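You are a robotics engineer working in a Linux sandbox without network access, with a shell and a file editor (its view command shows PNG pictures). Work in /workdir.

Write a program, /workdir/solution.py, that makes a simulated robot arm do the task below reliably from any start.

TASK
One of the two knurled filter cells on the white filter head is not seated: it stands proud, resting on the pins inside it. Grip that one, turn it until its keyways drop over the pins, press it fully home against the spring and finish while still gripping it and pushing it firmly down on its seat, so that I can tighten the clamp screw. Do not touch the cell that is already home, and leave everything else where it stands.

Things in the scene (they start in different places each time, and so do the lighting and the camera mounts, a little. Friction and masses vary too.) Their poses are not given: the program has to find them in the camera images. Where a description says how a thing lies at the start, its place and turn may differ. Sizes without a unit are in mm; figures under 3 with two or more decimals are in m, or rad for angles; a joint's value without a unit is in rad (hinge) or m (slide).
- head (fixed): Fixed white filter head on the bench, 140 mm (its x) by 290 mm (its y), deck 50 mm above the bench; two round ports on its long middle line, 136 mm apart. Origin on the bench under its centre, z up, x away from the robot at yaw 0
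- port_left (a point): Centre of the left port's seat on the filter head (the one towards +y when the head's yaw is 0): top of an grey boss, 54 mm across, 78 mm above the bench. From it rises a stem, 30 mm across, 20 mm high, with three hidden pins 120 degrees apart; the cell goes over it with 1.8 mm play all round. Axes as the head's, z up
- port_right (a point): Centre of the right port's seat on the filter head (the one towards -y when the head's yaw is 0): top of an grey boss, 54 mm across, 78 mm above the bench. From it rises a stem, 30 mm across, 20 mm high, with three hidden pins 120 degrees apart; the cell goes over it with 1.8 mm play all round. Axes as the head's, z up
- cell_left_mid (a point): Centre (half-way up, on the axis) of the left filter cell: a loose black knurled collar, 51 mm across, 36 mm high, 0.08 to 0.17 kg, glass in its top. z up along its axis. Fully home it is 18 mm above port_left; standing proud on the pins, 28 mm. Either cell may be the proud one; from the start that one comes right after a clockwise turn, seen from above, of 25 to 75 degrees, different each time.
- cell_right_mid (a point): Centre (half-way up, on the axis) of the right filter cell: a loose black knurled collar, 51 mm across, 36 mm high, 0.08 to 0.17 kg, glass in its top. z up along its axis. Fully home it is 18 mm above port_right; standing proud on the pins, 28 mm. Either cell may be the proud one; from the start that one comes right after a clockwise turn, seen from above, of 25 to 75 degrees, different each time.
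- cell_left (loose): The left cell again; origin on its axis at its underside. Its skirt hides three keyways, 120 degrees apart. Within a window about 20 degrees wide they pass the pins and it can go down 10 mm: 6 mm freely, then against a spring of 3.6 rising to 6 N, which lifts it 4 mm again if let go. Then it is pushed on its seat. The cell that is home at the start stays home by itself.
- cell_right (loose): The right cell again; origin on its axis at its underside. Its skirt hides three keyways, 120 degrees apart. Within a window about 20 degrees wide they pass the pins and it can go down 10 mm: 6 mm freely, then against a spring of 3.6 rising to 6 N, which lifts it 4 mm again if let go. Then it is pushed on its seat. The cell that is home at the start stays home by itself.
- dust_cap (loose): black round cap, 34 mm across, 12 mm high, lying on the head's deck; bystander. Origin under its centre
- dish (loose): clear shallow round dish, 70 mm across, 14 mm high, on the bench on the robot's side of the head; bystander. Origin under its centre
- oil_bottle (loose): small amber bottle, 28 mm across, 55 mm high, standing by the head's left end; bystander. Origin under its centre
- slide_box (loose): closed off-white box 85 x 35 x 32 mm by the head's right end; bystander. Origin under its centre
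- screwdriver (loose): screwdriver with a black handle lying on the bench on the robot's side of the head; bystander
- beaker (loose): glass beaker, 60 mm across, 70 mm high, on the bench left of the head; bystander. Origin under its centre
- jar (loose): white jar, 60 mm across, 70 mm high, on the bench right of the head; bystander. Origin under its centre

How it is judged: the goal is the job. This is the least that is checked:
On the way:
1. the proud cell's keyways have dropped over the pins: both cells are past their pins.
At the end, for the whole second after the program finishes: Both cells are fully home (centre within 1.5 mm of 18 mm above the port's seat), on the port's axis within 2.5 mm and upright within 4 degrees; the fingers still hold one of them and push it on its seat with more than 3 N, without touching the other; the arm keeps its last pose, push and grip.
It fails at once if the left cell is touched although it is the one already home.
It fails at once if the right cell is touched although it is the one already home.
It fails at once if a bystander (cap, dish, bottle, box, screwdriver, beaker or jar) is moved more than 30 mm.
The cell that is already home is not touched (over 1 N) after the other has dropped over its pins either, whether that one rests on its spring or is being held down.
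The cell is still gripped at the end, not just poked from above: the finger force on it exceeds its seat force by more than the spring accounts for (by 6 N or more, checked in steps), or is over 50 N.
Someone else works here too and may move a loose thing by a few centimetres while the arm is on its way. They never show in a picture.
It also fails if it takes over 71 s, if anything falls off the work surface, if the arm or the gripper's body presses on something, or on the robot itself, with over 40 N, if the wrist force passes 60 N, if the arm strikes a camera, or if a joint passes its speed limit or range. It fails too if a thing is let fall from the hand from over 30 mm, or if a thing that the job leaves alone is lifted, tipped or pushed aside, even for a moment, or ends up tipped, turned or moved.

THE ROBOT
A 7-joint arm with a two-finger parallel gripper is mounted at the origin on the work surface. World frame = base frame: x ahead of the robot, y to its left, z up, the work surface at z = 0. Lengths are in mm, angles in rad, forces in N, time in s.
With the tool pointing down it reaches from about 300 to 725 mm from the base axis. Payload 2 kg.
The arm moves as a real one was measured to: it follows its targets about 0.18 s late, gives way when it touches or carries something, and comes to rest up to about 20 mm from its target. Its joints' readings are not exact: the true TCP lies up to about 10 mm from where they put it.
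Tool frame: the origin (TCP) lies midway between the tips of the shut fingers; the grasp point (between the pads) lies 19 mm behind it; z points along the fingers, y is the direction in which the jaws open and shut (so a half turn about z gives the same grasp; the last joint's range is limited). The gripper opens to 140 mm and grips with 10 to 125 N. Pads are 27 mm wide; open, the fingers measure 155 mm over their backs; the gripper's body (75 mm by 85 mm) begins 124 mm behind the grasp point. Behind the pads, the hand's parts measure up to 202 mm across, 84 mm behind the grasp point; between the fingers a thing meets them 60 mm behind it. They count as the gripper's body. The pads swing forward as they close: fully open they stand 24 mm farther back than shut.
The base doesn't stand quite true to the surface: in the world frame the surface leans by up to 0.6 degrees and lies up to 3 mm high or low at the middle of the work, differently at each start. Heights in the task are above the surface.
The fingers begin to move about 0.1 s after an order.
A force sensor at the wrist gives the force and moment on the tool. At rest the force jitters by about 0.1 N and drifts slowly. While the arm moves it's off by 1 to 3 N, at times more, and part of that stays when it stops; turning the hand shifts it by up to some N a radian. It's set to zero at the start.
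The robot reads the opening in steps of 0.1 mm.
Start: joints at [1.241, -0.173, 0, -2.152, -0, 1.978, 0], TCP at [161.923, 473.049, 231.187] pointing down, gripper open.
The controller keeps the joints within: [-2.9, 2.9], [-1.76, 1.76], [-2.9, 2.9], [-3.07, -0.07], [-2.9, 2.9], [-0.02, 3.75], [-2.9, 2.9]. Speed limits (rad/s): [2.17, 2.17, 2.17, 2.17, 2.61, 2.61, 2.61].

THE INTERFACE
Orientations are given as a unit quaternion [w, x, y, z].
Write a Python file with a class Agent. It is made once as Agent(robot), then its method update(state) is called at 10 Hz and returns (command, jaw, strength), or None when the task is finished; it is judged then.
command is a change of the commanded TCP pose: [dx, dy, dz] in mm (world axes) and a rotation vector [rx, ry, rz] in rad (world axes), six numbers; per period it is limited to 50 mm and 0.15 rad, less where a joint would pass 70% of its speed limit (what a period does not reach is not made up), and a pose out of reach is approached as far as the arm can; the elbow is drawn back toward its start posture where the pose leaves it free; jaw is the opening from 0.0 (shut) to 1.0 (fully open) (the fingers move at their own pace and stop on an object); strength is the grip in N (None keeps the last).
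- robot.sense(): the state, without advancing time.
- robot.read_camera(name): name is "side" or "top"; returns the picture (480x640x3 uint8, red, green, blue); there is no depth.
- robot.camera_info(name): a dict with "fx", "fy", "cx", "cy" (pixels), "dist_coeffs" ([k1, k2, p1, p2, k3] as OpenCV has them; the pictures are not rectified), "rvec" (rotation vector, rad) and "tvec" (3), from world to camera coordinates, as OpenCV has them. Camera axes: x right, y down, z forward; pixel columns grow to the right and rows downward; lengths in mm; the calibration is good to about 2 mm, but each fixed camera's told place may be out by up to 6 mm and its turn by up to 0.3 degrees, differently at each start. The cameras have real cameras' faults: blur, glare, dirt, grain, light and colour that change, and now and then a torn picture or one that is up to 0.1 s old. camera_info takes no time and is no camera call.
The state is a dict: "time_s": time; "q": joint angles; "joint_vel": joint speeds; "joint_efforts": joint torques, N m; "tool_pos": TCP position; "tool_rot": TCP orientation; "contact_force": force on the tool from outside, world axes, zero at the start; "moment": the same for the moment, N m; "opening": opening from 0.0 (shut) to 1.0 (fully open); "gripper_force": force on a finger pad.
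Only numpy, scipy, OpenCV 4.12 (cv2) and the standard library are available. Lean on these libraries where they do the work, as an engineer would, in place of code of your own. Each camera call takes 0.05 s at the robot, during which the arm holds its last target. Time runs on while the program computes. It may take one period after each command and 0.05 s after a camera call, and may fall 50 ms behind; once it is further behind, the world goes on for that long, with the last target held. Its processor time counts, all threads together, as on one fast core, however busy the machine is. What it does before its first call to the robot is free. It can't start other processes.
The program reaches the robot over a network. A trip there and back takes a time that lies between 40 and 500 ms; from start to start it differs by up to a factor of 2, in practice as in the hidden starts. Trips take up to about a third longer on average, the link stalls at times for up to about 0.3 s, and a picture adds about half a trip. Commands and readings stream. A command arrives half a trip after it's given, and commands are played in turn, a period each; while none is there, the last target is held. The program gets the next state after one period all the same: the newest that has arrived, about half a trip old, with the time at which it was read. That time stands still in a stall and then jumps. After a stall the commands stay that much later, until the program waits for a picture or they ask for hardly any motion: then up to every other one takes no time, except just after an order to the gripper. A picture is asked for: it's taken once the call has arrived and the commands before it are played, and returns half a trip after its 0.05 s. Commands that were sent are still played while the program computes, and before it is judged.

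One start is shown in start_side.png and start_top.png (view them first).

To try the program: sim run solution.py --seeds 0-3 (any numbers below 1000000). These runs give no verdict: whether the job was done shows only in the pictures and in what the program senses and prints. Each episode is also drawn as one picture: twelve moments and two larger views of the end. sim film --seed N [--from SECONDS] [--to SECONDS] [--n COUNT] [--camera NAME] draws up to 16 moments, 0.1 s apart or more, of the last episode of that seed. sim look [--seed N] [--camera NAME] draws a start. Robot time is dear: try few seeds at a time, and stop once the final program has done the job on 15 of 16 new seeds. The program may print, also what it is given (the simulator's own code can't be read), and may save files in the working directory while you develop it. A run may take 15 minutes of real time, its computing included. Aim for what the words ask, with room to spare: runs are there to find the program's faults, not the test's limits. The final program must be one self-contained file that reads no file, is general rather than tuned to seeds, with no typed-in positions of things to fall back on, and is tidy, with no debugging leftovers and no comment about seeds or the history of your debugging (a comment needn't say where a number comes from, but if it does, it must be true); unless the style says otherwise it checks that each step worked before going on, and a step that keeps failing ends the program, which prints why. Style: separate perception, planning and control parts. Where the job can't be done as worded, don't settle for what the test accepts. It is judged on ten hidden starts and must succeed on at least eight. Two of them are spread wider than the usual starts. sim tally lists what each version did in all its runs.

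View /workdir/start_side.png

View /workdir/start_top.png

```bash
cd /workdir; ls -la; sim --help; nproc; python3 -c "import cv2,scipy,sys;print(cv2.__version__,scipy.__version__,sys.version)"
```

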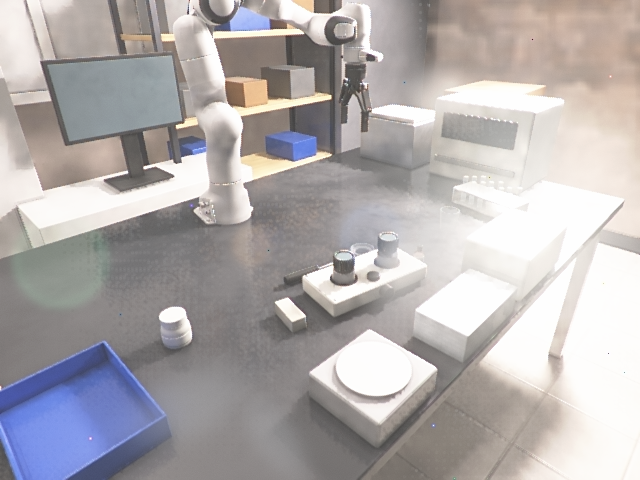

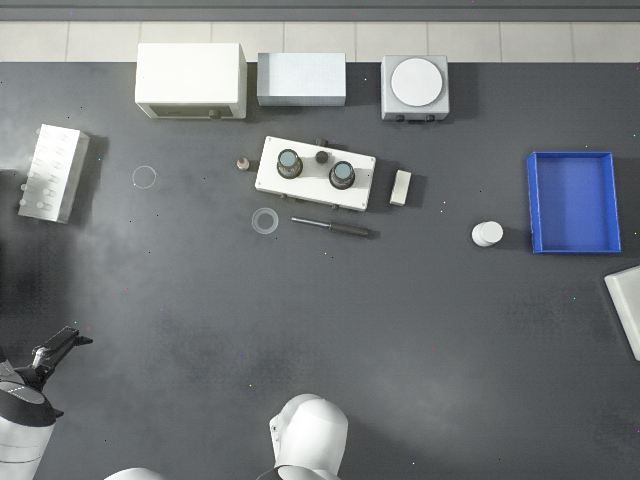

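```text
total 804
drwxr-xr-x  3 agent agent   4096 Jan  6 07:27 .
drwxr-xr-x 23 root  root    4096 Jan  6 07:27 ..
drwxr-xr-x  2 agent agent   4096 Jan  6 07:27 pics
-rw-r--r--  1 agent agent 368965 Jan  1  1970 start_side.png
-rw-r--r--  1 agent agent 435685 Jan  1  1970 start_top.png
usage: sim [-h] {run,look,film,tally} ...

positional arguments:
  {run,look,film,tally}

options:
  -h, --help            show this help message and exit
4
4.12.0 1.16.1 3.13.15 (main, Aug  5 2026, 12:25:43) [GCC 15.3.0]
```

```bash
cd /workdir; for c in run look film tally; do sim $c --help; done; ls pics; python3 -c "
import cv2
a=cv2.imread('start_side.png')[200:340,280:450];b=cv2.imread('start_top.png')[110:250,230:400]
import numpy as np
cv2.imwrite('z.png',cv2.resize(np.hstack([a,b]),None,fx=5,fy=5,interpolation=cv2.INTER_CUBIC))"
```

View /workdir/z.png

```text
usage: sim run [-h] [--seeds SEEDS] [--film] program

positional arguments:
  program

options:
  -h, --help     show this help message and exit
  --seeds SEEDS
  --film
usage: sim look [-h] [--seed SEED] [--camera CAMERA]

options:
  -h, --help       show this help message and exit
  --seed SEED
  --camera CAMERA
usage: sim film [-h] [--seed SEED] [--from START] [--to STOP] [--n N]
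                [--camera CAMERA]

options:
  -h, --help       show this help message and exit
  --seed SEED
  --from START
  --to STOP
  --n N
  --camera CAMERA
usage: sim tally [-h] [program]

positional arguments:
  program

options:
  -h, --help  show this help message and exit
```

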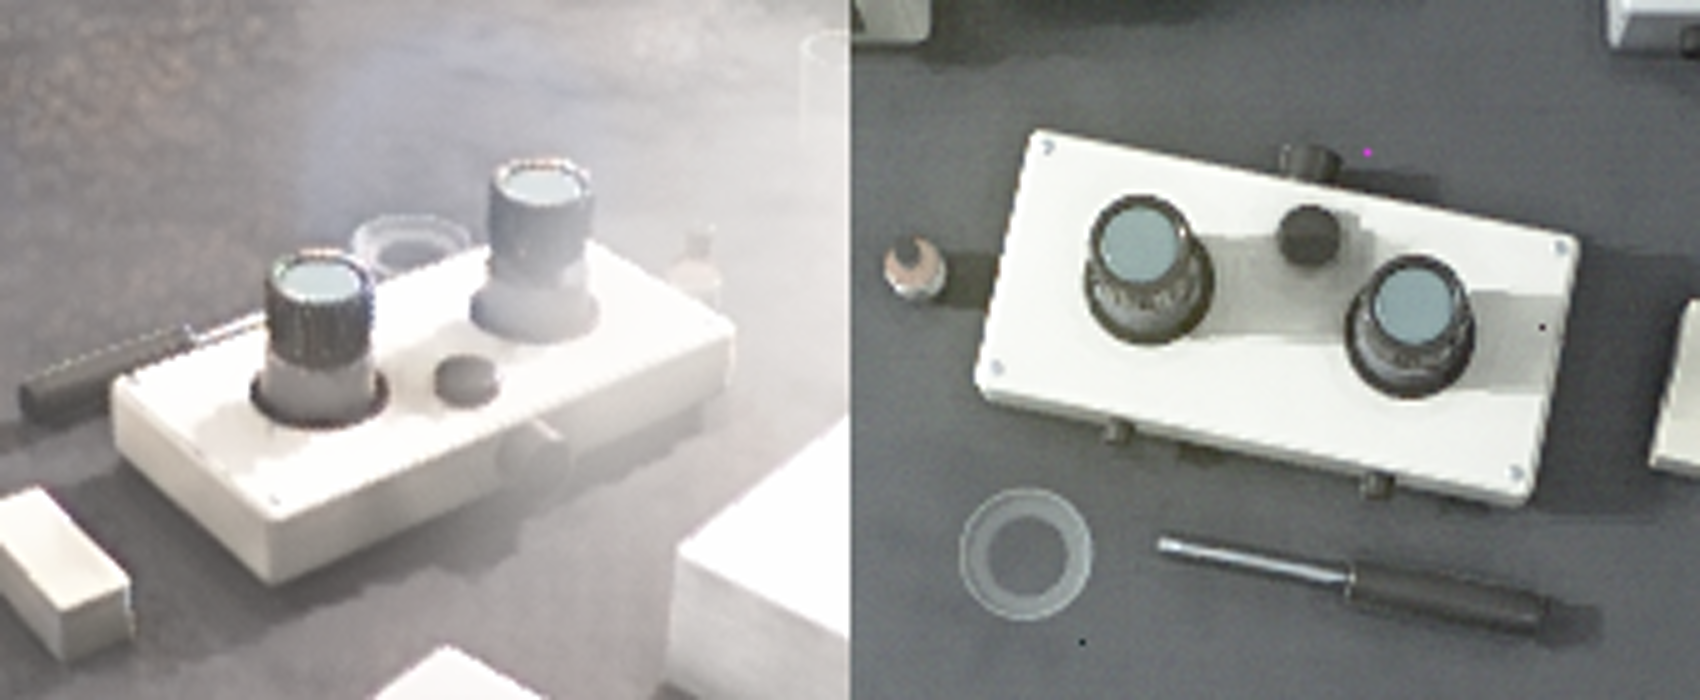

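```bash
cd /workdir; mkdir -p data; cat > capture.py <<'E'
import numpy as np, pickle, time, os
class Agent:
    def __init__(s, robot): s.r=robot
    def update(s, st):
        d={'st':st}
        for n in ('side','top'):
            d[n+'_info']=s.r.camera_info(n)
            d[n]=[s.r.read_camera(n) for _ in range(3)]
        print(st['time_s'], s.r.sense()['time_s'])
        k=len(os.listdir('/workdir/data'))
        if k==0: print(st,d['side_info'],d['top_info'])
        pickle.dump(d,open('/workdir/data/%d.pkl'%time.time_ns(),'wb'))
        return None
E
time sim run capture.py --seeds 0-11; ls data pics
```

```text
seed 0: ran (3.98 s)
  peaks (forces smoothed over 0.04 s; joint_speed as a share of its limit): {'wrist_N': 0.04, 'joint_speed': 0.0}
  printed:
    0.0 2.5417
seed 1: ran (3.08 s)
  peaks (forces smoothed over 0.04 s; joint_speed as a share of its limit): {'wrist_N': 0.04, 'joint_speed': 0.0}
  printed:
    0.0 1.6917
seed 2: ran (3.45 s)
  peaks (forces smoothed over 0.04 s; joint_speed as a share of its limit): {'wrist_N': 0.04, 'joint_speed': 0.0}
  printed:
    0.0 2.05
seed 3: ran (3.31 s)
  peaks (forces smoothed over 0.04 s; joint_speed as a share of its limit): {'wrist_N': 0.05, 'joint_speed': 0.0}
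  printed:
    0.0 1.9167
    {'time_s': 0.0, 'q': array([ 1.24100603e+00, -1.72311141e-01, -1.94731152e-06, -2.15311025e+00,
            1.75123837e-05,  1.97841211e+00,  5.83797484e-06]), 'joint_vel': array([ 1.52347579e-04,  6.97732646e-04,  1.49037724e-04, -7.93404493e-05,
            2.49235975e-04, -7.48979285e-04,  2.59692347e-05]), 'joint_efforts': array([  0.22050148, -25.8615506 ,   0.06829039,  24.09568668,
             0.66883385,   2.63358349,   0.03987266]), 'tool_pos': array([161.69778755, 472.41186569, 229.98618332]), 'tool_rot': array([ 6.87281826e-04,  8.13589782e-01,  5.81438081e-01, -9.75780468e-04]), 'contact_force': array([0., 0., 0.]), 'moment': array([-0.00353803, -0.0049185 , -0.00752124]), 'gripper_force': 0.0, 'opening': 1.0001} {'fx': 432.1133333333333, 'fy': 431.56666666666666, 'cx': 324.15333333333336, 'cy': 239.78666666666666, 'dist_coeffs': array([-0.0562 ,  0.06441,  0.0006 ,  0.00081, -0.02084]), 'rvec': array([ 1.90897583,  0.80768561, -0.47778669]), 'tvec': array([-316.50112144,  -84.54460237, 1480.14784801])} {'fx': 489.59, 'fy': 489.59, 'cx': 316.41, 'cy': 217.19, 'dist_coeffs': array([0., 0., 0., 0., 0.]), 'rvec': array([ 2.16667802, -2.1181318 ,  0.14123264]), 'tvec': array([ -17.79143538,  481.85594643, 1237.09280521])}
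seed 4: ran (3.76 s)
  peaks (forces smoothed over 0.04 s; joint_speed as a share of its limit): {'wrist_N': 0.04, 'joint_speed': 0.0}
  printed:
    0.0 2.3417
seed 5: ran (3.34 s)
  peaks (forces smoothed over 0.04 s; joint_speed as a share of its limit): {'wrist_N': 0.04, 'joint_speed': 0.0}
  printed:
    0.0 1.95
seed 6: ran (3.22 s)
  peaks (forces smoothed over 0.04 s; joint_speed as a share of its limit): {'wrist_N': 0.05, 'joint_speed': 0.0}
  printed:
    0.0 1.8333
seed 7: ran (3.49 s)
  peaks (forces smoothed over 0.04 s; joint_speed as a share of its limit): {'wrist_N': 0.04, 'joint_speed': 0.0}
  printed:
    0.0 2.0917
seed 8: ran (3.14 s)
  peaks (forces smoothed over 0.04 s; joint_speed as a share of its limit): {'wrist_N': 0.05, 'joint_speed': 0.0}
  printed:
    0.0 1.7583
seed 9: ran (4.21 s)
  peaks (forces smoothed over 0.04 s; joint_speed as a share of its limit): {'wrist_N': 0.04, 'joint_speed': 0.0}
  printed:
    0.0 2.7667
seed 10: ran (3.98 s)
  peaks (forces smoothed over 0.04 s; joint_speed as a share of its limit): {'wrist_N': 0.04, 'joint_speed': 0.0}
  printed:
    0.0 2.5417
seed 11: ran (3.1 s)
  peaks (forces smoothed over 0.04 s; joint_speed as a share of its limit): {'wrist_N': 0.07, 'joint_speed': 0.0}
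  printed:
    0.0 1.7083
12 run
data:
1799220741030263821.pkl
1799220742453143389.pkl
1799220742476558333.pkl
1799220745728298257.pkl
1799220762899015480.pkl
1799220763776141338.pkl
1799220765476179672.pkl
1799220770614028622.pkl
1799220783514276938.pkl
1799220787761522952.pkl
1799220789408482467.pkl
1799220792748428632.pkl

pics:

real	1m14.223s
user	0m0.078s
sys	0m0.013s
```

```bash
cd /workdir; cat > mont.py <<'E'
import pickle,glob,cv2,numpy as np
S=[];T=[]
for f in sorted(glob.glob('data/*.pkl')):
    d=pickle.load(open(f,'rb'))
    for n,L in(('side',S),('top',T)):
        i=d[n+'_info'];R=cv2.Rodrigues(i['rvec'])[0];print(n,(-R.T@i['tvec']).round(),end=' ')
        im=np.median(d[n],axis=0).astype(np.uint8)[...,::-1]
        L.append(cv2.resize(im[190:350,260:470] if n=='side' else im[90:250,210:420],None,fx=2.4,fy=2.4,interpolation=cv2.INTER_CUBIC))
    print()
for n,L in(('S',S),('T',T)):
    cv2.imwrite(n+'.png',np.vstack([np.hstack(L[i:i+4]) for i in range(0,12,4)]))
E
python3 mont.py
```

View /workdir/S.png

View /workdir/T.png

```text
side [1183. -736.  597.] top [ 302.  -23. 1293.] 
side [1205. -745.  627.] top [ 298.  -12. 1297.] 
side [1214. -743.  603.] top [ 300.  -19. 1293.] 
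side [1210. -761.  592.] top [ 308.  -37. 1272.] 
side [1214. -757.  603.] top [ 337.  -36. 1287.] 
side [1191. -751.  606.] top [ 301.  -19. 1280.] 
side [1228. -771.  623.] top [ 300.  -29. 1297.] 
side [1189. -767.  612.] top [ 282.  -39. 1274.] 
side [1226. -755.  631.] top [ 325.  -10. 1288.] 
side [1229. -740.  625.] top [ 336.  -32. 1302.] 
side [1227. -739.  613.] top [ 309.  -15. 1296.] 
side [1214. -758.  639.] top [ 292.  -23. 1298.]
```

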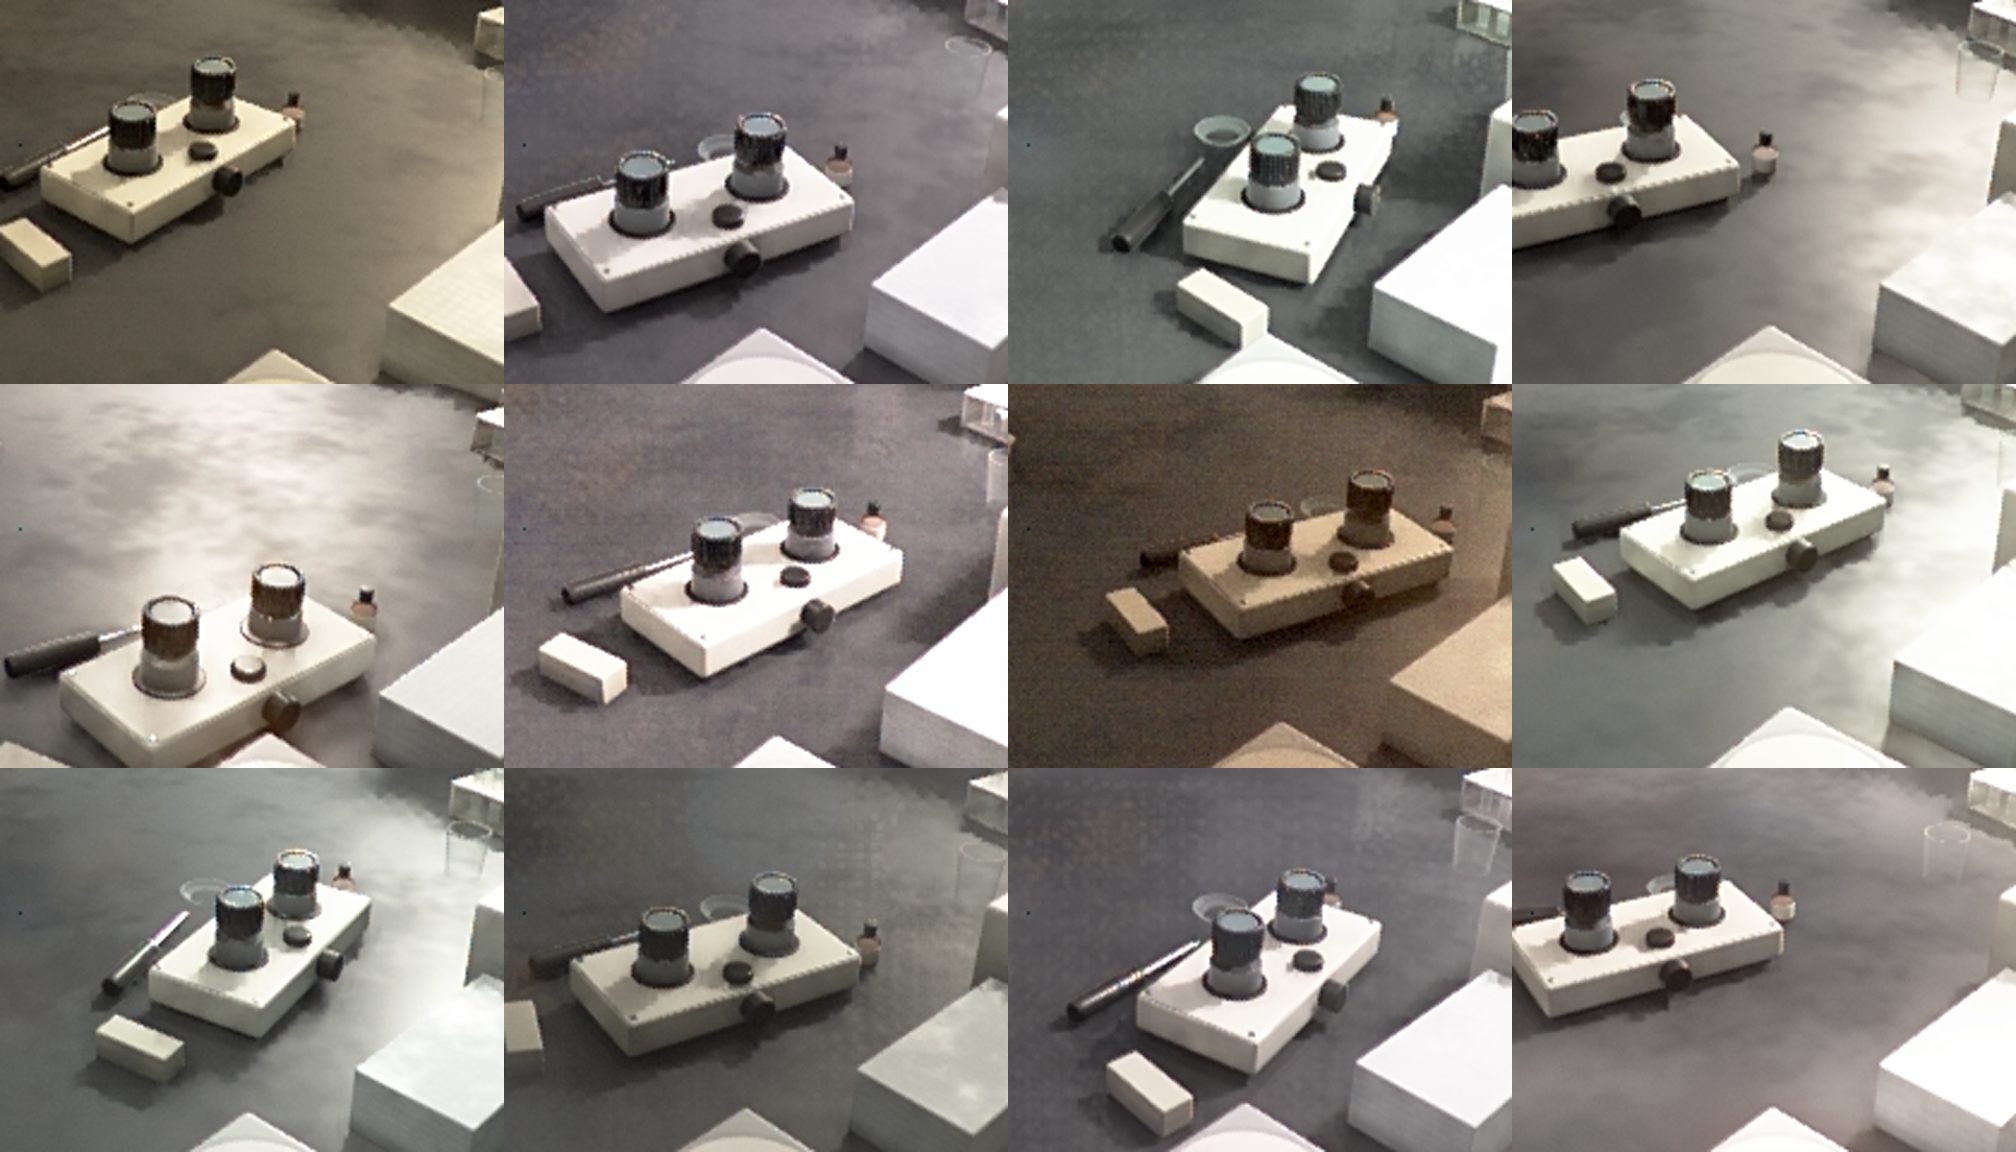

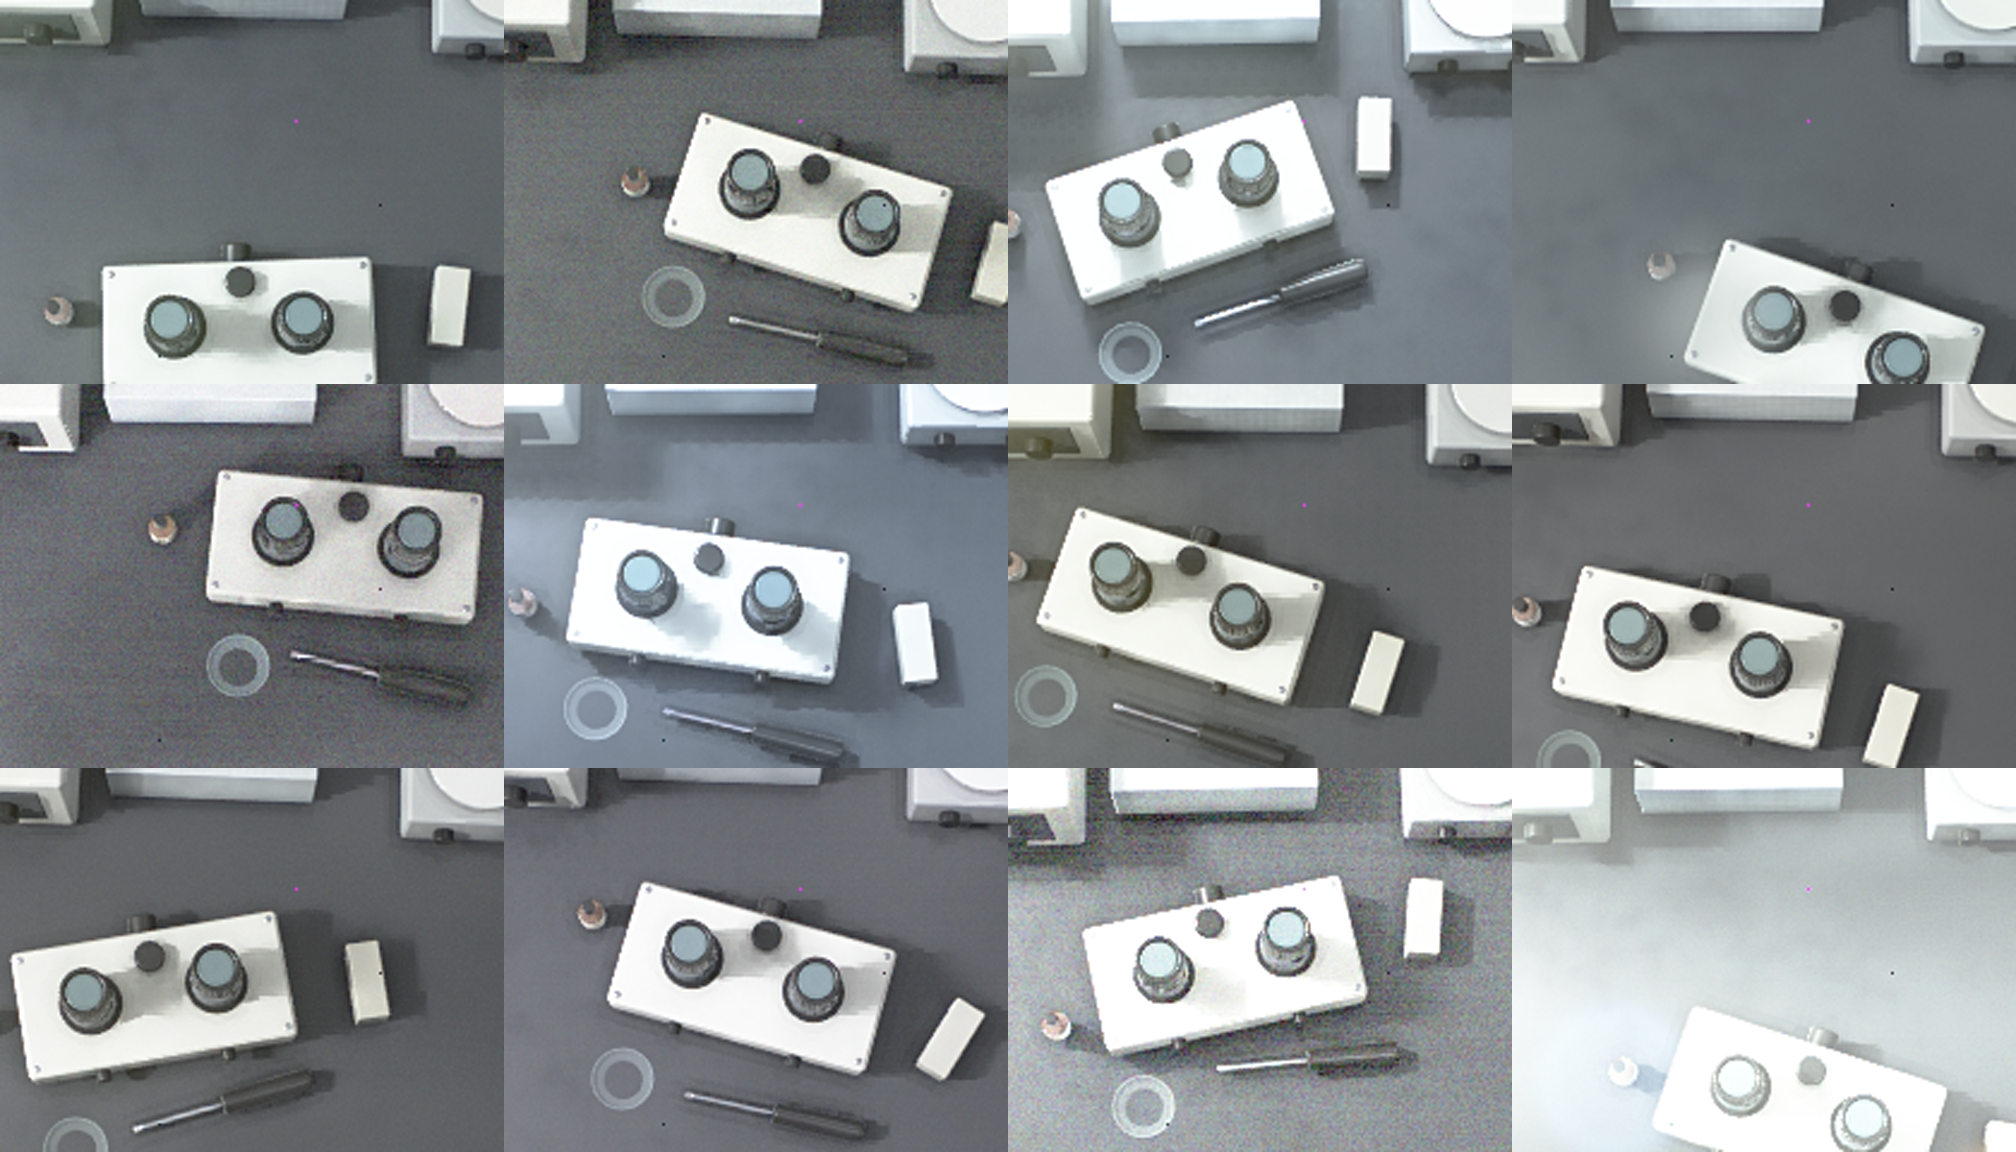

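```bash
cd /workdir; cat > perc.py <<'E'
import cv2
import numpy as np
from scipy.ndimage import map_coordinates
from scipy.optimize import minimize

HEAD_SIZE = (140.0, 290.0)
DECK_Z = 50.0
PORT_Y = 68.0
SEAT_Z = 78.0
BOSS_RADIUS = 27.0
FLANGE_RADIUS = 33.0
GLASS_RADIUS = 19.0
CELL_RADIUS = 25.5
CELL_HEIGHT = 36.0
TRAVEL = 10.0


class View:
    """One camera's picture, with its calibration and its edge field."""

    def __init__(self, info, frames):
        self.matrix = np.array([[info["fx"], 0, info["cx"]], [0, info["fy"], info["cy"]], [0, 0, 1]])
        self.dist = np.asarray(info["dist_coeffs"], float)
        self.rvec = np.asarray(info["rvec"], float)
        self.tvec = np.asarray(info["tvec"], float)
        self.place = -cv2.Rodrigues(self.rvec)[0].T @ self.tvec
        self.grey = np.median([f.astype(np.float32).mean(axis=2) for f in frames], axis=0)
        smooth = cv2.GaussianBlur(self.grey, (0, 0), 0.8)
        gx, gy = (cv2.Sobel(smooth, cv2.CV_32F, *d, scale=0.125) for d in ((1, 0), (0, 1)))
        size = np.hypot(gx, gy)
        scale = 0.5 * size + cv2.GaussianBlur(size, (0, 0), 4) + 0.5
        self.gx, self.gy = gx / scale, gy / scale

    def project(self, points):
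        points = np.ascontiguousarray(points, float).reshape(-1, 3)
        return cv2.projectPoints(points, self.rvec, self.tvec, self.matrix, self.dist)[0][:, 0]

    def edge_response(self, points, tangents, shifts=((0.0, 0.0),)):
        """Per shift and point: how much brighter it gets towards the left of a curve."""
        pixels = self.project(points)
        along = self.project(points + tangents) - pixels
        along /= np.linalg.norm(along, axis=1, keepdims=True)
        at = pixels[None] + np.asarray(shifts)[:, None]
        at = [at[..., 1], at[..., 0]]
        return (map_coordinates(self.gx, at, order=1) * along[:, 1]
                - map_coordinates(self.gy, at, order=1) * along[:, 0])


def heading(angle):
    return np.stack([np.cos(angle), np.sin(angle), np.zeros_like(angle)], axis=-1)

def port_xy(pose, side):
    return pose[:2] + side * PORT_Y * heading(pose[2] + np.pi / 2)[:2]

def coarse(view):
    step = 4.0
    xs, ys = np.arange(100, 950, step), np.arange(-550, 550, step)
    gx, gy = np.meshgrid(xs, ys)
    px = view.project(np.stack([gx, gy, np.full_like(gx, DECK_Z)], -1)).reshape(*gx.shape, 2).astype(np.float32)
    plan = cv2.remap(cv2.GaussianBlur(view.grey,(0,0),0.8), px, None, cv2.INTER_LINEAR, borderMode=cv2.BORDER_REPLICATE)
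    def band(a):
        a = a - cv2.GaussianBlur(a, (0, 0), 4)
        return a
    plan = band(plan)
    plan /= np.sqrt(cv2.GaussianBlur(plan**2,(0,0),8))+2
    half = 44
    u, v = np.meshgrid(*[np.arange(-half, half + 1) * step] * 2)
    res=[]
    for yaw in np.radians(np.arange(-90, 90, 4)):
        a, b = u * np.cos(yaw) + v * np.sin(yaw), -u * np.sin(yaw) + v * np.cos(yaw)
        t = (abs(a) < 70) & (abs(b) < 145) & (np.hypot(a, abs(b) - PORT_Y) > FLANGE_RADIUS)
        t = band(cv2.GaussianBlur(t.astype(np.float32),(0,0),0.7))
        _, s, _, at = cv2.minMaxLoc(cv2.matchTemplate(plan, t, cv2.TM_CCOEFF_NORMED))
        res.append((s, xs[at[0] + half], ys[at[1] + half], yaw))
    return max(res), res
E
cat > t1.py <<'E'
import pickle,glob,time
from perc import *
out=[]
for f in sorted(glob.glob('data/*.pkl')):
    d=pickle.load(open(f,'rb'))
    t=time.time();top=View(d['top_info'],d['top']);side=View(d['side_info'],d['side'])
    b,res=coarse(top);print(np.round(b,2),max(r[0] for r in res if np.hypot(r[1]-b[1],r[2]-b[2])>50 or abs(r[3]-b[3])>.4),time.time()-t)
    pose=np.array(b[1:])
    row=[]
    for v,n in((top,'top'),(side,'side')):
      for s in(1,-1):
        c=v.project([*port_xy(pose,s),85])[0].round().astype(int)
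        im=np.median(d[n],axis=0).astype(np.uint8)[c[1]-24:c[1]+24,c[0]-20:c[0]+20,::-1]
        row.append(cv2.resize(im,None,fx=6,fy=6,interpolation=cv2.INTER_CUBIC))
    out.append(np.hstack(row))
cv2.imwrite('z.png',np.vstack([np.hstack(out[i:i+2]) for i in range(0,10,2)]))
E
python3 t1.py
```

View /workdir/z.png

```text
[7.5e-01 4.6e+02 1.0e+01 3.0e-02] 0.3366509974002838 0.4023096561431885
[ 6.70e-01  6.12e+02 -8.60e+01 -3.10e-01] 0.26860904693603516 0.24310064315795898
[6.60e-01 6.16e+02 5.80e+01 3.10e-01] 0.27589789032936096 0.2662184238433838
[ 7.40e-01  4.60e+02 -1.02e+02 -3.10e-01] 0.29657480120658875 0.2708015441894531
[ 6.20e-01  6.64e+02 -1.26e+02 -1.00e-01] 0.27428117394447327 0.319488525390625
[ 7.00e-01  5.92e+02  2.20e+01 -1.70e-01] 0.2870621085166931 0.2697489261627197
[ 7.3e-01  6.0e+02  8.2e+01 -3.1e-01] 0.27492716908454895 0.24158763885498047
[ 7.30e-01  5.36e+02  7.00e+01 -1.70e-01] 0.290101557970047 0.4337198734283447
[7.4e-01 5.8e+02 7.0e+01 1.7e-01] 0.31422844529151917 0.26578402519226074
[ 7.60e-01  5.84e+02 -2.20e+01 -2.40e-01] 0.2783801257610321 0.41521453857421875
[6.10e-01 6.32e+02 1.40e+01 1.70e-01] 0.29661568999290466 0.4292161464691162
[ 6.6e-01  4.6e+02 -4.6e+01 -3.1e-01] 0.2824588119983673 0.4238300323486328
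```

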